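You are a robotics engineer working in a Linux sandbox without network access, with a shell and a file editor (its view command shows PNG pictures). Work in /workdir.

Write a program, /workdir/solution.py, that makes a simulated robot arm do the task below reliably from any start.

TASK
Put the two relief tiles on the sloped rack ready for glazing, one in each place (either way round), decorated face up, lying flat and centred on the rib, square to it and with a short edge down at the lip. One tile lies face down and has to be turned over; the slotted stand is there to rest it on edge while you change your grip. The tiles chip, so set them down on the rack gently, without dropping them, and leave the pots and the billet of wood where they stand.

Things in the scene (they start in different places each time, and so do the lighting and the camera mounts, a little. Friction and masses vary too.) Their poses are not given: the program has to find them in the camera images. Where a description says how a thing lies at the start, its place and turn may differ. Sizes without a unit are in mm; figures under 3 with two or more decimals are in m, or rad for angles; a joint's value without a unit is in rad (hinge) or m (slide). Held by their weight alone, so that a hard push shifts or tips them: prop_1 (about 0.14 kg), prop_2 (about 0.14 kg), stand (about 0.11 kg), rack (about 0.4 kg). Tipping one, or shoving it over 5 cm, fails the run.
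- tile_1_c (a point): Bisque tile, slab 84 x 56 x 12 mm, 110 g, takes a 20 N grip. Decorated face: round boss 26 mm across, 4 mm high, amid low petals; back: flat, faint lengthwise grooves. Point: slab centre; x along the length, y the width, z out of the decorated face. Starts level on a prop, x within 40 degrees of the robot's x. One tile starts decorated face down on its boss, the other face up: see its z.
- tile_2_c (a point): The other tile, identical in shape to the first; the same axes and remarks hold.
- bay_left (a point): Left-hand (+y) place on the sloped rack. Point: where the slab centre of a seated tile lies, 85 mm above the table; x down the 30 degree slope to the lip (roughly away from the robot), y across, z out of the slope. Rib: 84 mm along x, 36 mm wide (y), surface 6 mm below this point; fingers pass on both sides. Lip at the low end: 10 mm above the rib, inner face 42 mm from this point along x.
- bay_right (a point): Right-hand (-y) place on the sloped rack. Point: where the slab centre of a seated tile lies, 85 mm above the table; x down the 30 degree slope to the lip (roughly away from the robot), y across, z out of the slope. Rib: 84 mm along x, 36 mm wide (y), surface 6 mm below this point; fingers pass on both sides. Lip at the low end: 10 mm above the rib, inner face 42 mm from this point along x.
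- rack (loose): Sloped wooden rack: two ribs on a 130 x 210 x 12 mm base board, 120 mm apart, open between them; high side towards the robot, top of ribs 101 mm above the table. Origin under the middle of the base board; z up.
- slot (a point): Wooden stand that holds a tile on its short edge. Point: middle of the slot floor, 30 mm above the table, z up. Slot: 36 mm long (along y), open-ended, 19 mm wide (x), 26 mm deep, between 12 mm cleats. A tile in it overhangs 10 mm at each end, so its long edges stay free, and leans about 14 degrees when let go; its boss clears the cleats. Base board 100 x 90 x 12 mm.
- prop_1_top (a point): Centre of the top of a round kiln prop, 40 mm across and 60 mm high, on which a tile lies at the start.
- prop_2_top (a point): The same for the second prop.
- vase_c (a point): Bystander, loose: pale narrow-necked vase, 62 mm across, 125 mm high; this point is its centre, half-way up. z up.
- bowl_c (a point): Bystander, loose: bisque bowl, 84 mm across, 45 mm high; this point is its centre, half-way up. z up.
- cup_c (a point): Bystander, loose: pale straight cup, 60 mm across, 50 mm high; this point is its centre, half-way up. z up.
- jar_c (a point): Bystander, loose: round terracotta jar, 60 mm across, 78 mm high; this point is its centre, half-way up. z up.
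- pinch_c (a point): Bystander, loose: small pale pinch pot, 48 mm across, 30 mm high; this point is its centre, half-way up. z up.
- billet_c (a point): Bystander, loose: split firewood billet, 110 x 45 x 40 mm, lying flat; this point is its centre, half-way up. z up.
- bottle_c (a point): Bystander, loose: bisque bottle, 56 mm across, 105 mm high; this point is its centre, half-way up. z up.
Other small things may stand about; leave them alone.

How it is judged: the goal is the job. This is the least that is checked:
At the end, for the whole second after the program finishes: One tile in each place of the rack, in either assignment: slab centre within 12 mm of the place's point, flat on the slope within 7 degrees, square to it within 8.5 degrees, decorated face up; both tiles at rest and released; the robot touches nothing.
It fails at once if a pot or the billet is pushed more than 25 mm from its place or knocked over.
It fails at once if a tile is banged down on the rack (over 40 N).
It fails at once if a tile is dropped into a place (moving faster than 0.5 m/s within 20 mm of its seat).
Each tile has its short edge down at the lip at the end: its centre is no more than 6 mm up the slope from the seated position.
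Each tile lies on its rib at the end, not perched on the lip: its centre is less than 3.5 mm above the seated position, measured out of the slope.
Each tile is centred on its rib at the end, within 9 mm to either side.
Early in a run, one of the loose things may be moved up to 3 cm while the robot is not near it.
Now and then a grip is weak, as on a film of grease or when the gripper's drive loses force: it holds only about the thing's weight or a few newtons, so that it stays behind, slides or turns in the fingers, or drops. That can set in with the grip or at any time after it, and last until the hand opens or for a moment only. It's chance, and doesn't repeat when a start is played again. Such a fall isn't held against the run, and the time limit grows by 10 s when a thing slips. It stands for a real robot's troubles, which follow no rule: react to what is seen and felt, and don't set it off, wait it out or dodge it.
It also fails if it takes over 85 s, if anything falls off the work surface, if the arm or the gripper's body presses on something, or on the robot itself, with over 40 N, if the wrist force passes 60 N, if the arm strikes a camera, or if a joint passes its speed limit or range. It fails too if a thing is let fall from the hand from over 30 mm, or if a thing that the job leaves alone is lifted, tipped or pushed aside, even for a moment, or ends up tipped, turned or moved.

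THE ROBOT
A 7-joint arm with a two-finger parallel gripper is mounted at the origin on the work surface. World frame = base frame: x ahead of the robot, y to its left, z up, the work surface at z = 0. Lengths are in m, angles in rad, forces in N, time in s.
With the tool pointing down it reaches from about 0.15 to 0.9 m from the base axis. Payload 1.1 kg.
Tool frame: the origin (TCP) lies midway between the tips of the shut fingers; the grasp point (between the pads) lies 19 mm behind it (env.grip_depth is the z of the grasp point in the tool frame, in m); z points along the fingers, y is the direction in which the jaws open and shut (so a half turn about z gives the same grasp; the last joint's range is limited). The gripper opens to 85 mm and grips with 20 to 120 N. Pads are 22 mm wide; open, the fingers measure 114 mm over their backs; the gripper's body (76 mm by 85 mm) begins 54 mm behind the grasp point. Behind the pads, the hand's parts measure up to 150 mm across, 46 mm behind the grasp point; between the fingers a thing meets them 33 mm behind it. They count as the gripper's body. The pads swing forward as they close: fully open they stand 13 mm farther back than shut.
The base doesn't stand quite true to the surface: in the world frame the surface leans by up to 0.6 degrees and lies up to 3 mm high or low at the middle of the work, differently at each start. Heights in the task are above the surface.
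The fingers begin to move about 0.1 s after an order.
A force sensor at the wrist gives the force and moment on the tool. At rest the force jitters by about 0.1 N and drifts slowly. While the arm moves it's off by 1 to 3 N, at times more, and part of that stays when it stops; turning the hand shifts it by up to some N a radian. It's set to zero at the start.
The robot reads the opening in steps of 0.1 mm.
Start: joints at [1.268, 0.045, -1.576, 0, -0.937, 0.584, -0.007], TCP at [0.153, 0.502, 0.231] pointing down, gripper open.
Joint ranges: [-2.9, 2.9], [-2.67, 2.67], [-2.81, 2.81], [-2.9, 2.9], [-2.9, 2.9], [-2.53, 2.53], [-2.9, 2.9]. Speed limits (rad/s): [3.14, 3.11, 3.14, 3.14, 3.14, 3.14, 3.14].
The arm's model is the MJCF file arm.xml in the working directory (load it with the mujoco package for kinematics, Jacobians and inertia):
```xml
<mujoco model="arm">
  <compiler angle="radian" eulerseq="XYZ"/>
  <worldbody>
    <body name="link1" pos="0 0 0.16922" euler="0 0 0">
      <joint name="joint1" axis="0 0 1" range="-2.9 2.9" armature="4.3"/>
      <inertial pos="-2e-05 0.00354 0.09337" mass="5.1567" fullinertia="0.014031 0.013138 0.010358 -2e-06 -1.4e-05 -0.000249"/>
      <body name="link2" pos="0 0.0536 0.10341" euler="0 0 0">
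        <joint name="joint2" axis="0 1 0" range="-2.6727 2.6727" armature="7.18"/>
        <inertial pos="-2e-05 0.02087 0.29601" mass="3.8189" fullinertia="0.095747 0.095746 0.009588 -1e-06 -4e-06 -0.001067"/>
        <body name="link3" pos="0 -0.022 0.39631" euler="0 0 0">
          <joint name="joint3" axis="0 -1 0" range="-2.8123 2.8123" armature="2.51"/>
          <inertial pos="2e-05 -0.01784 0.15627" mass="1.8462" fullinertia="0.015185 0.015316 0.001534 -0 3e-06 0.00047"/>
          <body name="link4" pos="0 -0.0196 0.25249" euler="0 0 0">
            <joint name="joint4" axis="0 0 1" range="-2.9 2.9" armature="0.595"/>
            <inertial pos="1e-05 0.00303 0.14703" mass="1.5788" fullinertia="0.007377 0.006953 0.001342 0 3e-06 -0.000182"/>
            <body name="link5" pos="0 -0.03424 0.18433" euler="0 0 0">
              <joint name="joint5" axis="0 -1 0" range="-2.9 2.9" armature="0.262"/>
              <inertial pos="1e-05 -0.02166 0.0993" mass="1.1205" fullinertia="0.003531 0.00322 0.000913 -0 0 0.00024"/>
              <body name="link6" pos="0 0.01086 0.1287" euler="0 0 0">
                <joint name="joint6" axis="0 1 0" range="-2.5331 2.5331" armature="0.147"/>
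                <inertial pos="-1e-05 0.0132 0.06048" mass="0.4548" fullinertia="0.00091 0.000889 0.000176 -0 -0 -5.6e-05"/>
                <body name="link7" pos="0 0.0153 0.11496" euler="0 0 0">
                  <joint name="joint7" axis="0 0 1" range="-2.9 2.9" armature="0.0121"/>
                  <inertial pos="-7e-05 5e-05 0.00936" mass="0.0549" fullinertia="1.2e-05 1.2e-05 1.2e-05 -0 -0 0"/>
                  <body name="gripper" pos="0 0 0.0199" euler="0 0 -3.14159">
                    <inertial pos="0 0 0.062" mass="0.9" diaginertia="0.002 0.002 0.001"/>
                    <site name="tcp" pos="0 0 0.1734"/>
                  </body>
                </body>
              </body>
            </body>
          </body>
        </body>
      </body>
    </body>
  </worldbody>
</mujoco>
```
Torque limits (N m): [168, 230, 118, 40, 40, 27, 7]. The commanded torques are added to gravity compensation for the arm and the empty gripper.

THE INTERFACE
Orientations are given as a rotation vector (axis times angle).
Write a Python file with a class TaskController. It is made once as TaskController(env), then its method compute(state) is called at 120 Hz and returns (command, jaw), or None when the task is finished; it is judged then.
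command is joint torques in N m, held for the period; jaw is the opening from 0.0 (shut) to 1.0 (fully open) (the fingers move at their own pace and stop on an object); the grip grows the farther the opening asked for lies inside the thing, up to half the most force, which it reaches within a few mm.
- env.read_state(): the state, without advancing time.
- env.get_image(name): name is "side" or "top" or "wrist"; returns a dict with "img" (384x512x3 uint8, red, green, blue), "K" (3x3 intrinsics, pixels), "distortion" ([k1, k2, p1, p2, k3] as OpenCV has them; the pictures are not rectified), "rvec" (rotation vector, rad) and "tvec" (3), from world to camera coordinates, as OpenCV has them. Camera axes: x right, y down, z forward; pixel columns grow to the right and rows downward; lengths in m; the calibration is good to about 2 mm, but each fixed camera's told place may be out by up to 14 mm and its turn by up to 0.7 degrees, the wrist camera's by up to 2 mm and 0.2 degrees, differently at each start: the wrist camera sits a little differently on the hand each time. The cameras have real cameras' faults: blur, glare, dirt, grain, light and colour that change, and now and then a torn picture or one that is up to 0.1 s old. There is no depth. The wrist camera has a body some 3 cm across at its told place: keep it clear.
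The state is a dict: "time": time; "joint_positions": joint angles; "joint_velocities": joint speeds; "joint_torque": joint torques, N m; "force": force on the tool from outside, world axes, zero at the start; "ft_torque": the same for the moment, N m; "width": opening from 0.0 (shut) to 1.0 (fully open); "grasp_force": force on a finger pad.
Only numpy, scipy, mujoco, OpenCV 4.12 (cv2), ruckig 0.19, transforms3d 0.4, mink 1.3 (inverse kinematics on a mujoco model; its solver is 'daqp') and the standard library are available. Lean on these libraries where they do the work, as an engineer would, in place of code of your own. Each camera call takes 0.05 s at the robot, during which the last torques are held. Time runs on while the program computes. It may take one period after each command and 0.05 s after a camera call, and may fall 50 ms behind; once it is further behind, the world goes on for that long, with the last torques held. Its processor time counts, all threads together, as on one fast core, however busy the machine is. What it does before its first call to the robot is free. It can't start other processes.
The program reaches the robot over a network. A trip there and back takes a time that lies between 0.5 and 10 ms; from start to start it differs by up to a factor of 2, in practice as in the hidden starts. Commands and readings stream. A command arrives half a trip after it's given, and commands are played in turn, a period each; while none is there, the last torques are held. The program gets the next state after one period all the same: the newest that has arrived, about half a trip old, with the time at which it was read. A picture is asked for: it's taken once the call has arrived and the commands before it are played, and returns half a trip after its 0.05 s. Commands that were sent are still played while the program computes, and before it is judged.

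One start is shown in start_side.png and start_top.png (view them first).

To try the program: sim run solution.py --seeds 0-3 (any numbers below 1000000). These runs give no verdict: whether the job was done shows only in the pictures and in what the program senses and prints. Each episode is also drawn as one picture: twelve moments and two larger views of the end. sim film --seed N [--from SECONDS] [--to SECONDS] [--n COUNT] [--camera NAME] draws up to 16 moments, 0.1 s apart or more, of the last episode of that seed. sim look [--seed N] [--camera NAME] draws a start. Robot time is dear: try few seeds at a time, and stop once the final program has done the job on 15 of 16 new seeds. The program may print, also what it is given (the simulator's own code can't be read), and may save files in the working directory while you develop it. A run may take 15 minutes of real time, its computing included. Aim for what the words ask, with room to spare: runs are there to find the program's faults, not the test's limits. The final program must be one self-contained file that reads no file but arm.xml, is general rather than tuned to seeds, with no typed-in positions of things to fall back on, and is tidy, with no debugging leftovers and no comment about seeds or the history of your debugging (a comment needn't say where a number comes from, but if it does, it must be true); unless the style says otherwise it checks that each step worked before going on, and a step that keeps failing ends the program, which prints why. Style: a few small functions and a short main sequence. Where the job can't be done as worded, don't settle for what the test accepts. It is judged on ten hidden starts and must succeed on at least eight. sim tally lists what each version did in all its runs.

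View /workdir/start_side.png

View /workdir/start_top.png

```bash
cd /workdir; ls -la; sim --help; sim run --help; sim film --help; sim look --help; nproc; python -V
```

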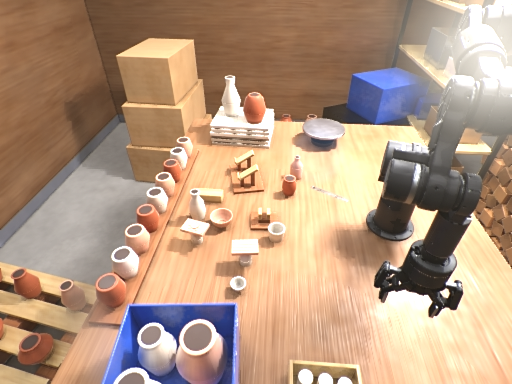

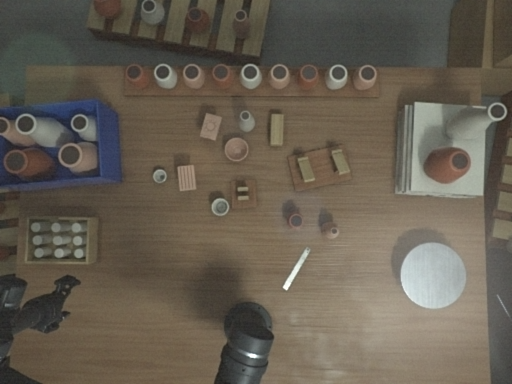

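```text
total 512
drwxr-xr-x  3 agent agent   4096 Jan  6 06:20 .
drwxr-xr-x 23 root  root    4096 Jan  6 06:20 ..
-rw-r--r--  1 agent agent   2405 Jan  1  1970 arm.xml
drwxr-xr-x  2 agent agent   4096 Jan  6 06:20 pics
-rw-r--r--  1 agent agent 259150 Jan  1  1970 start_side.png
-rw-r--r--  1 agent agent 244117 Jan  1  1970 start_top.png
usage: sim [-h] {run,look,film,tally} ...

positional arguments:
  {run,look,film,tally}

options:
  -h, --help            show this help message and exit
usage: sim run [-h] [--seeds SEEDS] [--film] program

positional arguments:
  program

options:
  -h, --help     show this help message and exit
  --seeds SEEDS
  --film
usage: sim film [-h] [--seed SEED] [--from START] [--to STOP] [--n N]
                [--camera CAMERA]

options:
  -h, --help       show this help message and exit
  --seed SEED
  --from START
  --to STOP
  --n N
  --camera CAMERA
usage: sim look [-h] [--seed SEED] [--camera CAMERA]

options:
  -h, --help       show this help message and exit
  --seed SEED
  --camera CAMERA
4
Python 3.13.15
```

```bash
cd /workdir; ls -la . pics; sim tally; for s in 1 2 3; do sim look --seed $s; done; sim look --seed 1 --camera wrist; ls pics
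```

```text
.:
total 512
drwxr-xr-x  3 agent agent   4096 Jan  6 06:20 .
drwxr-xr-x 23 root  root    4096 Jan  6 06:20 ..
-rw-r--r--  1 agent agent   2405 Jan  1  1970 arm.xml
drwxr-xr-x  2 agent agent   4096 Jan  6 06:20 pics
-rw-r--r--  1 agent agent 259150 Jan  1  1970 start_side.png
-rw-r--r--  1 agent agent 244117 Jan  1  1970 start_top.png

pics:
total 8
drwxr-xr-x 2 agent agent 4096 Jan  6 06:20 .
drwxr-xr-x 3 agent agent 4096 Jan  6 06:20 ..
no runs yet
picture: /workdir/pics/look_1.png
picture: /workdir/pics/look_2.png
picture: /workdir/pics/look_3.png
picture: /workdir/pics/look_4.png
look_1.png
look_2.png
look_3.png
look_4.png
```

View /workdir/pics/look_1.png

View /workdir/pics/look_2.png

View /workdir/pics/look_3.png

View /workdir/pics/look_4.png

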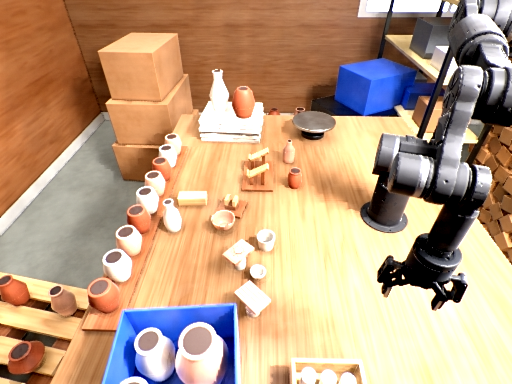

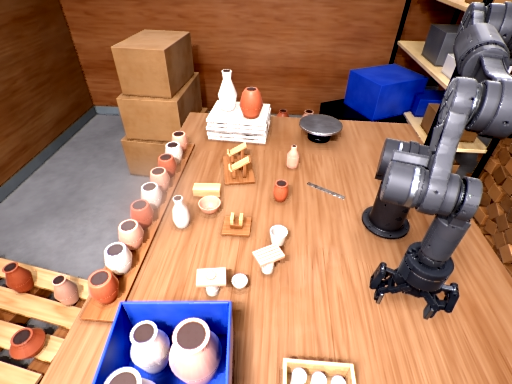

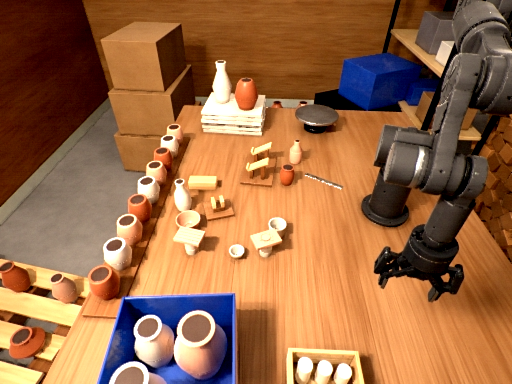

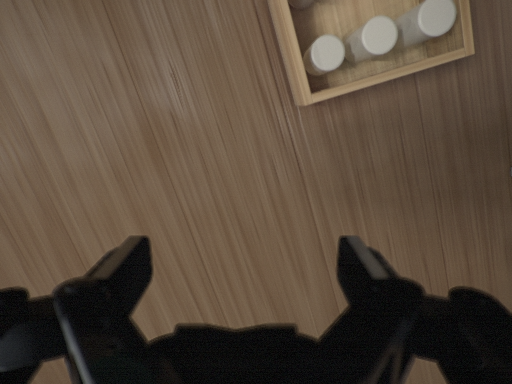

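```bash
cd /workdir; ls pics; for s in 1 2 3 4 5 6 7 8 9 10 11 12; do sim look --seed $s --camera top; done; ls pics
```

```text
look_1.png
look_2.png
look_3.png
look_4.png
picture: /workdir/pics/look_5.png
picture: /workdir/pics/look_6.png
picture: /workdir/pics/look_7.png
picture: /workdir/pics/look_8.png
picture: /workdir/pics/look_9.png
picture: /workdir/pics/look_10.png
picture: /workdir/pics/look_11.png
picture: /workdir/pics/look_12.png
picture: /workdir/pics/look_13.png
picture: /workdir/pics/look_14.png
picture: /workdir/pics/look_15.png
picture: /workdir/pics/look_16.png
look_1.png
look_10.png
look_11.png
look_12.png
look_13.png
look_14.png
look_15.png
look_16.png
look_2.png
look_3.png
look_4.png
look_5.png
look_6.png
look_7.png
look_8.png
look_9.png
```

```bash
cd /workdir; mkdir -p dev; cat > dev/m.py <<'E'
import cv2,numpy as np
ims=[cv2.resize(cv2.imread(f'pics/look_{i}.png')[70:270,110:390],None,fx=2,fy=2,interpolation=cv2.INTER_CUBIC) for i in range(5,17)]
cv2.imwrite('dev/m.png',np.vstack([np.hstack(ims[i:i+3]) for i in range(0,12,3)]))
E
python dev/m.py
```

View /workdir/dev/m.png

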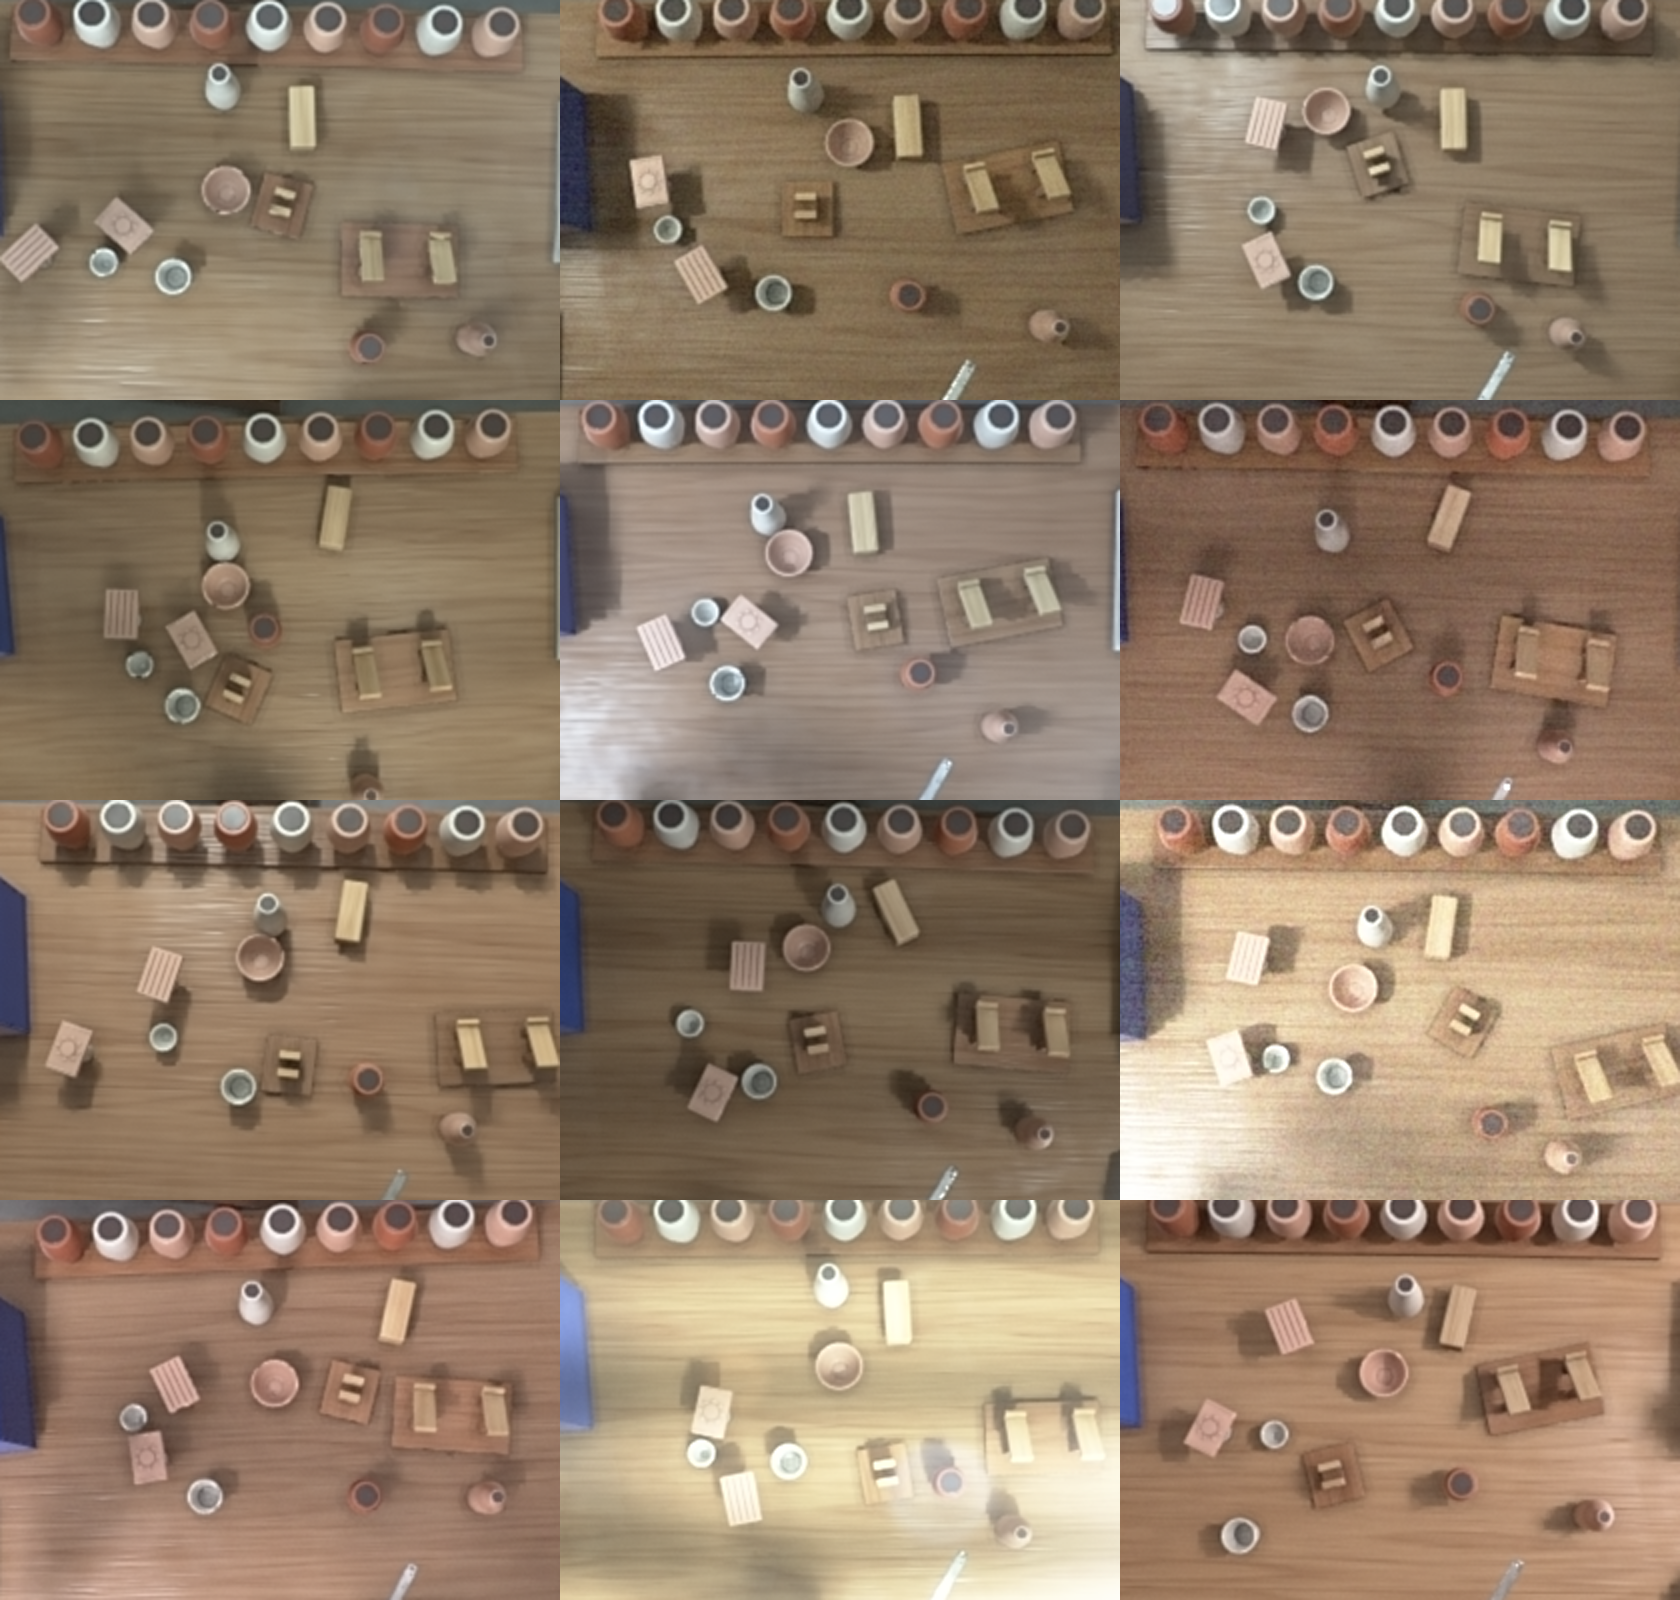

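```bash
cd /workdir; cat > dev/survey.py <<'E'
import numpy as np, mujoco, mink, pickle, time, os
from scipy.spatial.transform import Rotation as Rot
DT=1/120
class TaskController:
    def __init__(s,env):
        s.env=env; s.m=mujoco.MjModel.from_xml_path('arm.xml'); s.d=mujoco.MjData(s.m)
        s.cfg=mink.Configuration(s.m); s.task=mink.FrameTask('tcp','site',1.0,0.3); s.post=mink.PostureTask(s.m,2e-3)
        s.st=env.read_state(); s.q=np.array(s.st['joint_positions']); s.v=np.zeros(7); s.I=np.zeros(7)
        s.post.set_target(np.array([0,0.045,-1.576,0,-0.937,0.584,0]))
        s.jaw=1.; s.log=[]; s.ims=[]; s.g=s.main(); print(env.grip_depth, s.st)
    def fk(s,q):
        s.d.qpos[:]=q; mujoco.mj_kinematics(s.m,s.d); T=np.eye(4); T[:3,:3]=s.d.site_xmat[0].reshape(3,3); T[:3,3]=s.d.site_xpos[0]; return T
    def ik(s,T,q):
        s.cfg.update(q); s.task.set_target(mink.SE3.from_matrix(T))
        for i in range(30):
            v=mink.solve_ik(s.cfg,[s.task,s.post],1.,'daqp',1e-6); s.cfg.integrate_inplace(v/max(1,abs(v).max()/.3),1.)
        return s.cfg.q.copy()
    def tick(s,q,v,a):
        s.q=q; st=s.st; qm=np.array(st['joint_positions']); vm=np.array(st['joint_velocities'])
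        s.d.qpos[:]=q; s.d.qvel[:]=v; s.m.opt.gravity[:]=0; mujoco.mj_forward(s.m,s.d); M=np.zeros((7,7))
        for i in range(7): mujoco.mj_mulM(s.m,s.d,M[i],np.eye(7)[i])
        e=q-v*DT-qm; ev=v-a*DT-vm
        p=M@(400*e)+np.array([0,0,0,10,10,10,2])*e
        s.I+=4*p*DT
        tau=M@(a+30*ev)+p+s.I+s.d.qfrc_bias
        s.log.append(np.r_[st['time'],q,v,qm,vm,tau,st['joint_torque'],st['force'],st['ft_torque'],st['width'],st['grasp_force'],M@a+s.d.qfrc_bias])
        return tau,s.jaw
    def hold(s,t):
        for i in range(int(t/DT)): yield s.tick(s.q,np.zeros(7),np.zeros(7))
    def move(s,T,dur):
        q0=s.q.copy(); d=s.ik(T,q0)-q0; n=int(dur/DT)
        for i in range(1,n+1):
            u=i/n; yield s.tick(q0+d*(10*u**3-15*u**4+6*u**5),d*30*(u*u-2*u**3+u**4)/dur,d*(60*u-180*u*u+120*u**3)/dur**2)
    def snap(s,n):
        im=s.env.get_image(n); im['name']=n; st=s.env.read_state(); im['T']=s.fk(st['joint_positions']); im['t']=st['time']; s.ims.append(im)
        yield from s.hold(.03)
    def main(s):
        yield from s.hold(.05)
        for n in ['top','top','top','side','wrist']: yield from s.snap(n)
        T0=s.fk(s.q); print(T0)
        R=Rot.from_euler('z',-1.275).as_matrix()@T0[:3,:3]
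        for p in [(.48,.24,.25),(.48,.12,.2),(.45,0,.2),(.48,-.24,.22)]:
            T=np.eye(4); T[:3,:3]=R; T[:3,3]=p
            yield from s.move(T,1.3 if p[1]>.2 else 1.); yield from s.hold(.4)
            yield from s.snap('wrist'); yield from s.snap('wrist')
        s.jaw=.66; yield from s.hold(.7); yield from s.snap('wrist')
        k=len([f for f in os.listdir('dev') if f.startswith('sv')])
        pickle.dump((s.ims,np.array(s.log)),open(f'dev/sv_{int(s.ims[0]["tvec"][0]*1e6)%100000}.pkl','wb')); print(int(s.ims[0]["tvec"][0]*1e6)%100000)
    def compute(s,st):
        s.st=st; return next(s.g,None)
E
time sim run dev/survey.py --seeds 0-1; ls dev
```

```text
seed 0: ran (9.01 s)
  peaks (forces smoothed over 0.04 s; joint_speed as a share of its limit): {'wrist_N': 1.43, 'joint_speed': 0.37}
  printed:
    -0.0187 {'time': 0.0, 'joint_positions': array([ 1.26849619e+00,  4.51934761e-02, -1.57653079e+00,  7.90729222e-05,
           -9.36925179e-01,  5.84385321e-01, -7.49130961e-03]), 'joint_velocities': array([-1.21529374e-03, -5.03955103e-04, -1.00262481e-03, -3.92356686e-05,
            5.74250755e-04,  1.86030422e-03,  1.87403166e-04]), 'joint_torque': array([-3.48862174e-02, -2.30857605e+01,  2.13667618e+01, -6.95702958e-01,
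            1.50372449e+00,  1.34351513e-02,  3.94324959e-03]), 'force': array([0., 0., 0.]), 'ft_torque': array([-0.00161322, -0.00104349, -0.00242654]), 'grasp_force': 0.0, 'width': 0.999519906323185}
    [[ 2.90562907e-01  9.56855758e-01 -5.04736520e-04  1.52397269e-01]
     [ 9.56854806e-01 -2.90563331e-01 -1.35320777e-03  5.01950935e-01]
     [-1.44148257e-03 -8.97675836e-05 -9.99998957e-01  2.30593612e-01]
     [ 0.00000000e+00  0.00000000e+00  0.00000000e+00  1.00000000e+00]]
    68175
seed 1: ran (9.12 s, 0.1 s of it while the program computed)
  peaks (forces smoothed over 0.04 s; joint_speed as a share of its limit): {'wrist_N': 1.43, 'joint_speed': 0.37}
  printed:
    -0.0187 {'time': 0.0, 'joint_positions': array([ 1.26850548e+00,  4.51938986e-02, -1.57653935e+00,  7.60373173e-05,
           -9.36926168e-01,  5.84402675e-01, -7.50218972e-03]), 'joint_velocities': array([-1.03916640e-03, -5.54726171e-05,  1.30208505e-03,  1.00533356e-03,
            7.22494359e-04,  9.44931531e-04,  5.30273171e-04]), 'joint_torque': array([-1.94417620e-01, -2.28443670e+01,  2.14110394e+01, -7.16382702e-01,
            1.54369052e+00, -1.41457624e-03,  3.81728055e-03]), 'force': array([0., 0., 0.]), 'ft_torque': array([ 0.00239453, -0.00547858,  0.00162089]), 'grasp_force': 0.0, 'width': 0.999519906323185}
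    [[ 2.90543444e-01  9.56861666e-01 -5.09964623e-04  1.52390960e-01]
     [ 9.56860674e-01 -2.90543879e-01 -1.38020157e-03  5.01942886e-01]
     [-1.46882907e-03 -8.69565753e-05 -9.99998917e-01  2.30589016e-01]
     [ 0.00000000e+00  0.00000000e+00  0.00000000e+00  1.00000000e+00]]
    62432
seed 0 drawn, picture: /workdir/pics/film_2_0.png
seed 1 drawn, picture: /workdir/pics/film_2_1.png
2 run
m.png
m.py
survey.py
sv_62432.pkl
sv_68175.pkl

real	0m27.732s
user	0m0.063s
sys	0m0.024s
```

```bash
cd /workdir; cat > dev/a.py <<'E'
import pickle,numpy as np,cv2
np.set_printoptions(precision=4,suppress=True,linewidth=160)
rows=[]
for f in ['68175','62432']:
    ims,L=pickle.load(open(f'dev/sv_{f}.pkl','rb'))
    for i,im in enumerate(ims):
        E=np.eye(4);E[:3,:3]=cv2.Rodrigues(np.array(im['rvec']))[0];E[:3,3]=im['tvec'];C=np.linalg.inv(E)
        if i in(0,3,4): print(im['name'],im.keys(),im['K'],im['distortion'],C,sep='\n')
        if i in (4,5,9): print(np.linalg.inv(im['T'])@C)
    rows+= [np.hstack([ims[i]['img'] for i in (5,7,9)]),np.hstack([ims[i]['img'] for i in (11,13,0)])]
cv2.imwrite('dev/m.png',np.vstack(rows)[...,::-1])
try:
    import matplotlib; print('mpl')
except Exception as e: print(e)
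e=L[:,1:8]-L[:,8:15]/120-L[:,15:22]
for i in range(0,len(L),14): print('%.2f'%L[i,0],np.round(e[i]*1e3,1),np.round(L[i,29:36]-L[i,51:58],2),np.round(L[i,43:46],1),np.round(L[i,49],2))
E
python dev/a.py
```

View /workdir/dev/m.png

```text
top
dict_keys(['img', 'K', 'distortion', 'rvec', 'tvec', 'name', 'T', 't'])
[[340.928   0.    255.5  ]
 [  0.    340.928 191.5  ]
 [  0.      0.      1.   ]]
[-0.05  0.06  0.    0.    0.  ]
[[ 0.0054 -0.9965  0.0833  0.3993]
 [-1.     -0.0048  0.0073 -0.0382]
 [-0.0069 -0.0833 -0.9965  1.235 ]
 [ 0.      0.      0.      1.    ]]
side
dict_keys(['img', 'K', 'distortion', 'rvec', 'tvec', 'name', 'T', 't'])
[[313.264   0.    255.836]
 [  0.    312.904 190.708]
 [  0.      0.      1.   ]]
[-0.0539  0.0591 -0.0008  0.0007 -0.0192]
[[-0.9977 -0.0458  0.0509  0.4338]
 [-0.0684  0.643  -0.7628  0.854 ]
 [ 0.0022 -0.7645 -0.6446  0.8187]
 [ 0.      0.      0.      1.    ]]
wrist
dict_keys(['img', 'K', 'distortion', 'rvec', 'tvec', 'name', 'T', 't'])
[[313.112   0.    255.588]
 [  0.    312.664 188.196]
 [  0.      0.      1.   ]]
[-0.0549  0.062   0.0002 -0.     -0.021 ]
[[ 0.957  -0.2797 -0.0765  0.1754]
 [-0.29   -0.9237 -0.2502  0.5638]
 [-0.0007  0.2617 -0.9652  0.3738]
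 [ 0.      0.      0.      1.    ]]
[[ 0.0006 -0.9655 -0.2602  0.0657]
 [ 1.      0.0008 -0.0004  0.004 ]
 [ 0.0006 -0.2602  0.9655 -0.1434]
 [ 0.      0.      0.      1.    ]]
[[ 0.0006 -0.9655 -0.2603  0.0657]
 [ 1.      0.0007 -0.0004  0.004 ]
 [ 0.0006 -0.2603  0.9655 -0.1434]
 [ 0.      0.      0.      1.    ]]
[[ 0.0006 -0.9655 -0.2603  0.0657]
 [ 1.      0.0007 -0.0004  0.004 ]
 [ 0.0006 -0.2603  0.9655 -0.1434]
 [ 0.      0.      0.      1.    ]]
top
dict_keys(['img', 'K', 'distortion', 'rvec', 'tvec', 'name', 'T', 't'])
[[340.928   0.    255.5  ]
 [  0.    340.928 191.5  ]
 [  0.      0.      1.   ]]
[-0.05  0.06  0.    0.    0.  ]
[[ 0.0148 -0.9968  0.0791  0.3985]
 [-0.9997 -0.0164 -0.0192 -0.007 ]
 [ 0.0204 -0.0788 -0.9967  1.2085]
 [ 0.      0.      0.      1.    ]]
side
dict_keys(['img', 'K', 'distortion', 'rvec', 'tvec', 'name', 'T', 't'])
[[313.264   0.    255.836]
 [  0.    312.904 190.708]
 [  0.      0.      1.   ]]
[-0.0539  0.0591 -0.0008  0.0007 -0.0192]
[[-0.9995 -0.026   0.0167  0.457 ]
 [-0.0294  0.6304 -0.7757  0.8555]
 [ 0.0096 -0.7758 -0.6309  0.8076]
 [ 0.      0.      0.      1.    ]]
wrist
dict_keys(['img', 'K', 'distortion', 'rvec', 'tvec', 'name', 'T', 't'])
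[[313.112   0.    255.588]
 [  0.    312.664 188.196]
 [  0.      0.      1.   ]]
[-0.0549  0.062   0.0002 -0.     -0.021 ]
[[ 0.957  -0.2797 -0.0765  0.1754]
 [-0.29   -0.9237 -0.2502  0.5638]
 [-0.0007  0.2617 -0.9652  0.3739]
 [ 0.      0.      0.      1.    ]]
[[ 0.0006 -0.9655 -0.2603  0.0657]
 [ 1.      0.0007 -0.0004  0.004 ]
 [ 0.0006 -0.2603  0.9655 -0.1434]
 [ 0.      0.      0.      1.    ]]
[[ 0.0006 -0.9655 -0.2603  0.0657]
 [ 1.      0.0007 -0.0004  0.004 ]
 [ 0.0006 -0.2603  0.9655 -0.1434]
 [ 0.      0.      0.      1.    ]]
[[ 0.0006 -0.9655 -0.2603  0.0657]
 [ 1.      0.0007 -0.0004  0.0041]
 [ 0.0006 -0.2603  0.9655 -0.1434]
 [ 0.      0.      0.      1.    ]]
No module named 'matplotlib'
0.00 [0. 0. 0. 0. 0. 0. 0.] [ 0.16  0.05 -0.14 -0.01 -0.01 -0.   -0.  ] [0. 0. 0.] 1.0
0.27 [ 0.  0.  0. -0.  0.  0.  0.] [-0.1  -0.13  0.07 -0.    0.01 -0.01  0.  ] [-0.1  0.  -0.1] 1.0
0.49 [-0.5  0.   0.1 -0.  -0.   0.   0.4] [-4.32  0.16  0.39 -0.22  0.01  0.    0.01] [-0.6  0.  -0.1] 1.0
0.61 [-2.   0.4  1.2 -0.1 -0.1  0.7  9.1] [-6.25  2.42  3.6  -0.33  0.15  0.06  0.14] [-1.2  1.2 -0.5] 1.0
0.72 [-1.6  1.5  3.5 -0.  -0.3  2.8 28.2] [-6.44  9.65  6.66 -0.31  0.18  0.3   0.32] [-1.7  0.4 -2.8] 1.0
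0.84 [-1.2  2.5  3.1  0.1 -0.7  6.5 26.3] [-7.53 11.83  5.94 -0.32 -0.14  0.89  0.35] [-1.9  1.1  0.3] 1.0
0.96 [-1.1  1.5  1.8  0.2 -1.3  8.9 18.6] [-8.4  10.19  5.85 -0.31 -0.38  1.14  0.38] [ 1.3  0.7 -1.4] 1.0
1.07 [-0.8  0.8  1.   0.3 -1.9  5.  11.9] [-8.71 10.31  5.84 -0.25 -0.54  1.03  0.38] [-1.9  1.5  0.9] 1.0
1.19 [-0.5  0.3  0.5  0.5 -2.5  2.   6.5] [-8.4  10.4   5.83 -0.13 -0.82  1.03  0.38] [-0.4  0.1 -1.2] 1.0
1.31 [-0.2  0.2  0.3  0.6 -3.1  0.4  1.5] [-7.76 10.51  5.87  0.02 -1.1   1.04  0.35] [-0.4  0.1  2. ] 1.0
1.43 [ 0.2  0.1  0.2  0.7 -3.5 -0.4 -2.9] [-7.05 10.85  5.8   0.16 -1.37  1.03  0.32] [ 2.9 -0.  -0.9] 1.0
1.54 [ 0.6  0.   0.1  0.7 -2.9 -0.6 -6.3] [-5.64 10.65  5.69  0.33 -1.32  1.01  0.28] [-0.  -0.8  0.3] 1.0
1.66 [ 0.8 -0.  -0.   0.7 -1.3 -0.3 -8. ] [-4.52 10.53  5.68  0.45 -1.29  1.01  0.24] [-0.4  0.  -0.5] 1.0
1.77 [ 0.8 -0.  -0.1  0.7 -0.6 -0.3 -8. ] [-3.83 10.54  5.68  0.56 -1.3   1.    0.22] [-0.7  0.2 -0.1] 1.0
1.89 [ 0.9 -0.  -0.1  0.7 -0.3 -0.3 -8. ] [-3.04 10.54  5.5   0.7  -1.32  1.    0.19] [-0.6  0.1 -0.1] 1.0
2.01 [ 0.8 -0.  -0.1  0.7 -0.2 -0.3 -8. ] [-2.2  10.27  5.61  0.82 -1.31  0.98  0.16] [-0.5 -0.  -0.4] 1.0
2.12 [ 0.8 -0.  -0.1  0.7 -0.1 -0.3 -8. ] [-1.12 10.3   5.47  0.96 -1.32  0.97  0.13] [-0.6  0.  -0. ] 1.0
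2.34 [ 0.5 -0.1 -0.4  0.7 -0.1 -0.5 -8.4] [-3.95  8.79  3.61  0.94 -1.42  0.94  0.1 ] [-0.9  0.2 -0.1] 1.0
2.46 [ -1.1  -2.9  -6.    0.6   2.2  -4.2 -16.8] [ -6.08 -10.02  -8.32   0.95  -1.32   0.47  -0.05] [-0.7  0.9  0.5] 1.0
2.58 [ -1.2  -5.4  -7.8   0.6   2.8 -15.  -39.2] [ -5.78 -14.2   -6.95   1.    -0.65  -1.2   -0.31] [-0.3  2.1 -0.2] 1.0
2.69 [ -0.8  -3.5  -5.    0.6   3.6 -18.2 -37.9] [ -6.18 -11.05  -6.59   1.08  -0.26  -1.26  -0.35] [-0.6 -0.1  0.9] 1.0
2.81 [ -0.5  -1.7  -2.7   0.5   4.4  -9.6 -23.5] [ -6.2  -11.09  -6.72   1.11   0.09  -1.08  -0.34] [-0.8 -0.2  1.1] 1.0
2.92 [ -0.3  -0.8  -1.4   0.5   5.2  -3.6 -11.4] [ -6.08 -11.01  -6.52   1.2    0.57  -1.06  -0.32] [-1.2 -0.4  0.3] 1.0
3.04 [-0.  -0.3 -0.6  0.4  5.9 -0.5 -2.9] [ -5.55 -10.87  -6.39   1.25   1.05  -1.05  -0.29] [-0.8 -1.2 -0.8] 1.0
3.16 [ 0.2 -0.  -0.2  0.4  6.2  1.1  2.7] [ -5.03 -10.89  -5.77   1.31   1.52  -1.03  -0.26] [-0.2 -0.7 -0.4] 1.0
3.27 [0.4 0.1 0.2 0.4 4.  1.3 5.1] [ -4.52 -10.    -5.46   1.4    1.31  -0.99  -0.23] [-0.3  0.2 -0.2] 1.0
3.39 [0.4 0.1 0.3 0.4 1.9 1.3 5.2] [ -4.33 -10.6   -5.36   1.43   1.28  -0.93  -0.22] [-0.7  0.1 -0. ] 1.0
3.51 [0.4 0.1 0.3 0.4 0.9 1.3 5.2] [-3.98 -9.94 -5.37  1.49  1.3  -0.89 -0.2 ] [-0.9  0.4 -0.1] 1.0
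3.62 [0.4 0.1 0.3 0.4 0.5 1.3 5.2] [-3.72 -9.67 -4.99  1.55  1.31 -0.85 -0.18] [-0.5  0.2 -0.1] 1.0
3.84 [0.4 0.1 0.3 0.4 0.1 1.3 5.2] [-3.23 -9.74 -5.    1.63  1.29 -0.8  -0.17] [-0.6  0.3 -0.1] 1.0
3.96 [-0.3 -0.1 -0.1  0.3 -0.4  0.9  1.3] [ -5.24 -10.51  -5.97   1.57   1.02  -0.78  -0.22] [-1.   1.  -0.8] 1.0
4.08 [-0.6 -0.2 -0.2  0.3 -3.2 -1.1 -8.9] [ -5.69 -11.39  -5.89   1.61   0.25  -0.92  -0.29] [-0.6  1.4 -0.3] 1.0
4.19 [ -0.6  -0.3  -0.    0.3  -8.6  -5.  -10.4] [ -6.22 -11.74  -6.17   1.62  -1.17  -1.13  -0.32] [-1.1  0.  -0.2] 1.0
4.31 [ -0.5  -0.2   0.2   0.2 -11.4  -5.   -8.9] [ -6.47 -11.86  -6.33   1.62  -1.57  -1.04  -0.34] [ 1.  -0.1 -0.5] 1.0
4.42 [-0.4 -0.1  0.1  0.1 -6.8 -2.6 -5.5] [ -6.51 -11.91  -6.4    1.6   -1.34  -1.03  -0.33] [-0.5 -1.2  1.1] 1.0
4.54 [-0.1 -0.   0.1  0.1 -3.2 -1.2 -1.2] [ -5.89 -11.28  -6.07   1.67  -1.31  -1.03  -0.31] [ 0.1 -0.3  0.7] 1.0
4.66 [ 0.2  0.1  0.2  0.  -1.5 -0.4  3.1] [ -5.2  -10.66  -5.83   1.68  -1.32  -1.03  -0.27] [-0.1 -0.8 -0.3] 1.0
4.78 [ 0.4  0.2  0.3  0.  -0.7 -0.   6. ] [ -4.72 -10.09  -5.61   1.68  -1.32  -1.02  -0.24] [-0.6 -0.1  0.3] 1.0
4.89 [ 0.5  0.2  0.3 -0.  -0.3  0.1  6.4] [ -4.42 -10.05  -5.31   1.68  -1.3   -1.02  -0.22] [-0.4  0.5  0.1] 1.0
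5.01 [ 0.5  0.3  0.3 -0.  -0.2  0.1  6.4] [-3.88 -9.53 -5.13  1.71 -1.31 -1.02 -0.2 ] [-0.6  0.4  0.1] 1.0
5.12 [ 0.5  0.3  0.3 -0.  -0.2  0.1  6.4] [-3.36 -9.33 -5.1   1.75 -1.33 -1.02 -0.18] [-0.4  0.2  0.2] 1.0
5.29 [ 0.5  0.3  0.3  0.  -0.2  0.1  6.4] [-2.95 -8.87 -4.75  1.76 -1.32 -1.02 -0.16] [-0.6  0.2  0.2] 1.0
5.46 [ 0.1  1.   1.2 -0.1 -0.   0.4  4.7] [-4.75  0.81 -0.74  1.66 -1.   -1.05 -0.17] [-0.5  0.8 -0. ] 1.0
5.58 [-0.6  5.1  6.9 -0.1  2.4  4.3 -9.6] [-5.77 14.82  8.4   1.54  0.19 -0.74 -0.3 ] [-0.3  1.6 -0.4] 1.0
5.69 [ -0.8   4.2   5.9  -0.2   8.7  14.3 -15.6] [-6.91 12.57  6.99  1.42  1.44  0.52 -0.37] [-1.2  1.1 -1.1] 1.0
5.81 [ -0.9   2.3   3.3  -0.3  11.8  23.3 -15.9] [-7.72 12.01  6.89  1.31  1.51  1.35 -0.42] [-1.   0.6 -0.6] 1.0
5.92 [ -0.7   1.2   1.8  -0.4   6.9  15.1 -12.2] [-8.   12.81  7.07  1.22  1.34  1.1  -0.42] [-1.2  0.9 -1.6] 1.0
6.04 [-0.3  0.6  0.8 -0.5  3.2  7.2 -5.3] [-7.26 12.52  6.77  1.19  1.34  1.05 -0.39] [-0.2 -1.7  0.9] 1.0
6.16 [ 0.1  0.1  0.1 -0.6  1.5  3.2  2.8] [-6.37 11.66  6.28  1.11  1.32  1.05 -0.33] [ 0.3 -0.7 -0.6] 1.0
6.28 [ 0.6 -0.2 -0.5 -0.6  0.8  1.1  9.6] [-5.04 10.75  5.78  1.09  1.32  1.02 -0.27] [-0.8 -0.9  0.4] 1.0
6.39 [ 0.9 -0.4 -0.7 -0.7  0.4  0.2 12.1] [-4.31 10.39  5.39  1.05  1.31  1.01 -0.22] [-0.7  0.2 -0.1] 1.0
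6.51 [ 0.8 -0.4 -0.7 -0.7  0.4 -0.1 12.1] [-3.72  9.19  4.97  0.98  1.32  1.02 -0.18] [-0.5  0.1 -0. ] 1.0
6.62 [ 0.8 -0.4 -0.7 -0.7  0.4 -0.1 12.1] [-2.66  9.19  4.6   0.9   1.33  1.02 -0.14] [-0.6  0.5  0. ] 1.0
6.74 [ 0.8 -0.4 -0.7 -0.7  0.4 -0.1 12.1] [-1.91  8.8   4.27  0.83  1.33  1.02 -0.1 ] [-0.6  0.2 -0.1] 1.0
6.96 [ 0.8 -0.4 -0.7 -0.7  0.4 -0.1 12.1] [-1.07  8.19  3.79  0.82  1.33  1.03 -0.06] [-0.7  0.3 -0.1] 1.0
7.08 [ 0.8 -0.4 -0.7 -0.7  0.4 -0.1 12.1] [-0.16  7.43  3.47  0.75  1.35  1.02 -0.02] [-0.7  0.2  0. ] 0.95
7.19 [ 0.8 -0.4 -0.7 -0.7  0.4 -0.1 12.1] [0.66 6.5  3.19 0.69 1.36 1.03 0.02] [-0.9  0.2  0. ] 0.76
7.31 [ 0.8 -0.4 -0.7 -0.7  0.4 -0.1 12.1] [1.42 6.02 2.76 0.61 1.37 1.03 0.06] [-0.6  0.3  0.1] 0.66
7.42 [ 0.8 -0.4 -0.7 -0.7  0.4 -0.1 12.1] [2.31 5.41 2.29 0.58 1.35 1.03 0.1 ] [-0.8  0.1 -0.2] 0.66
7.54 [ 0.8 -0.4 -0.7 -0.7  0.4 -0.1 12.1] [3.23 5.02 1.87 0.53 1.36 1.04 0.14] [-0.7  0.1 -0.1] 0.66
```

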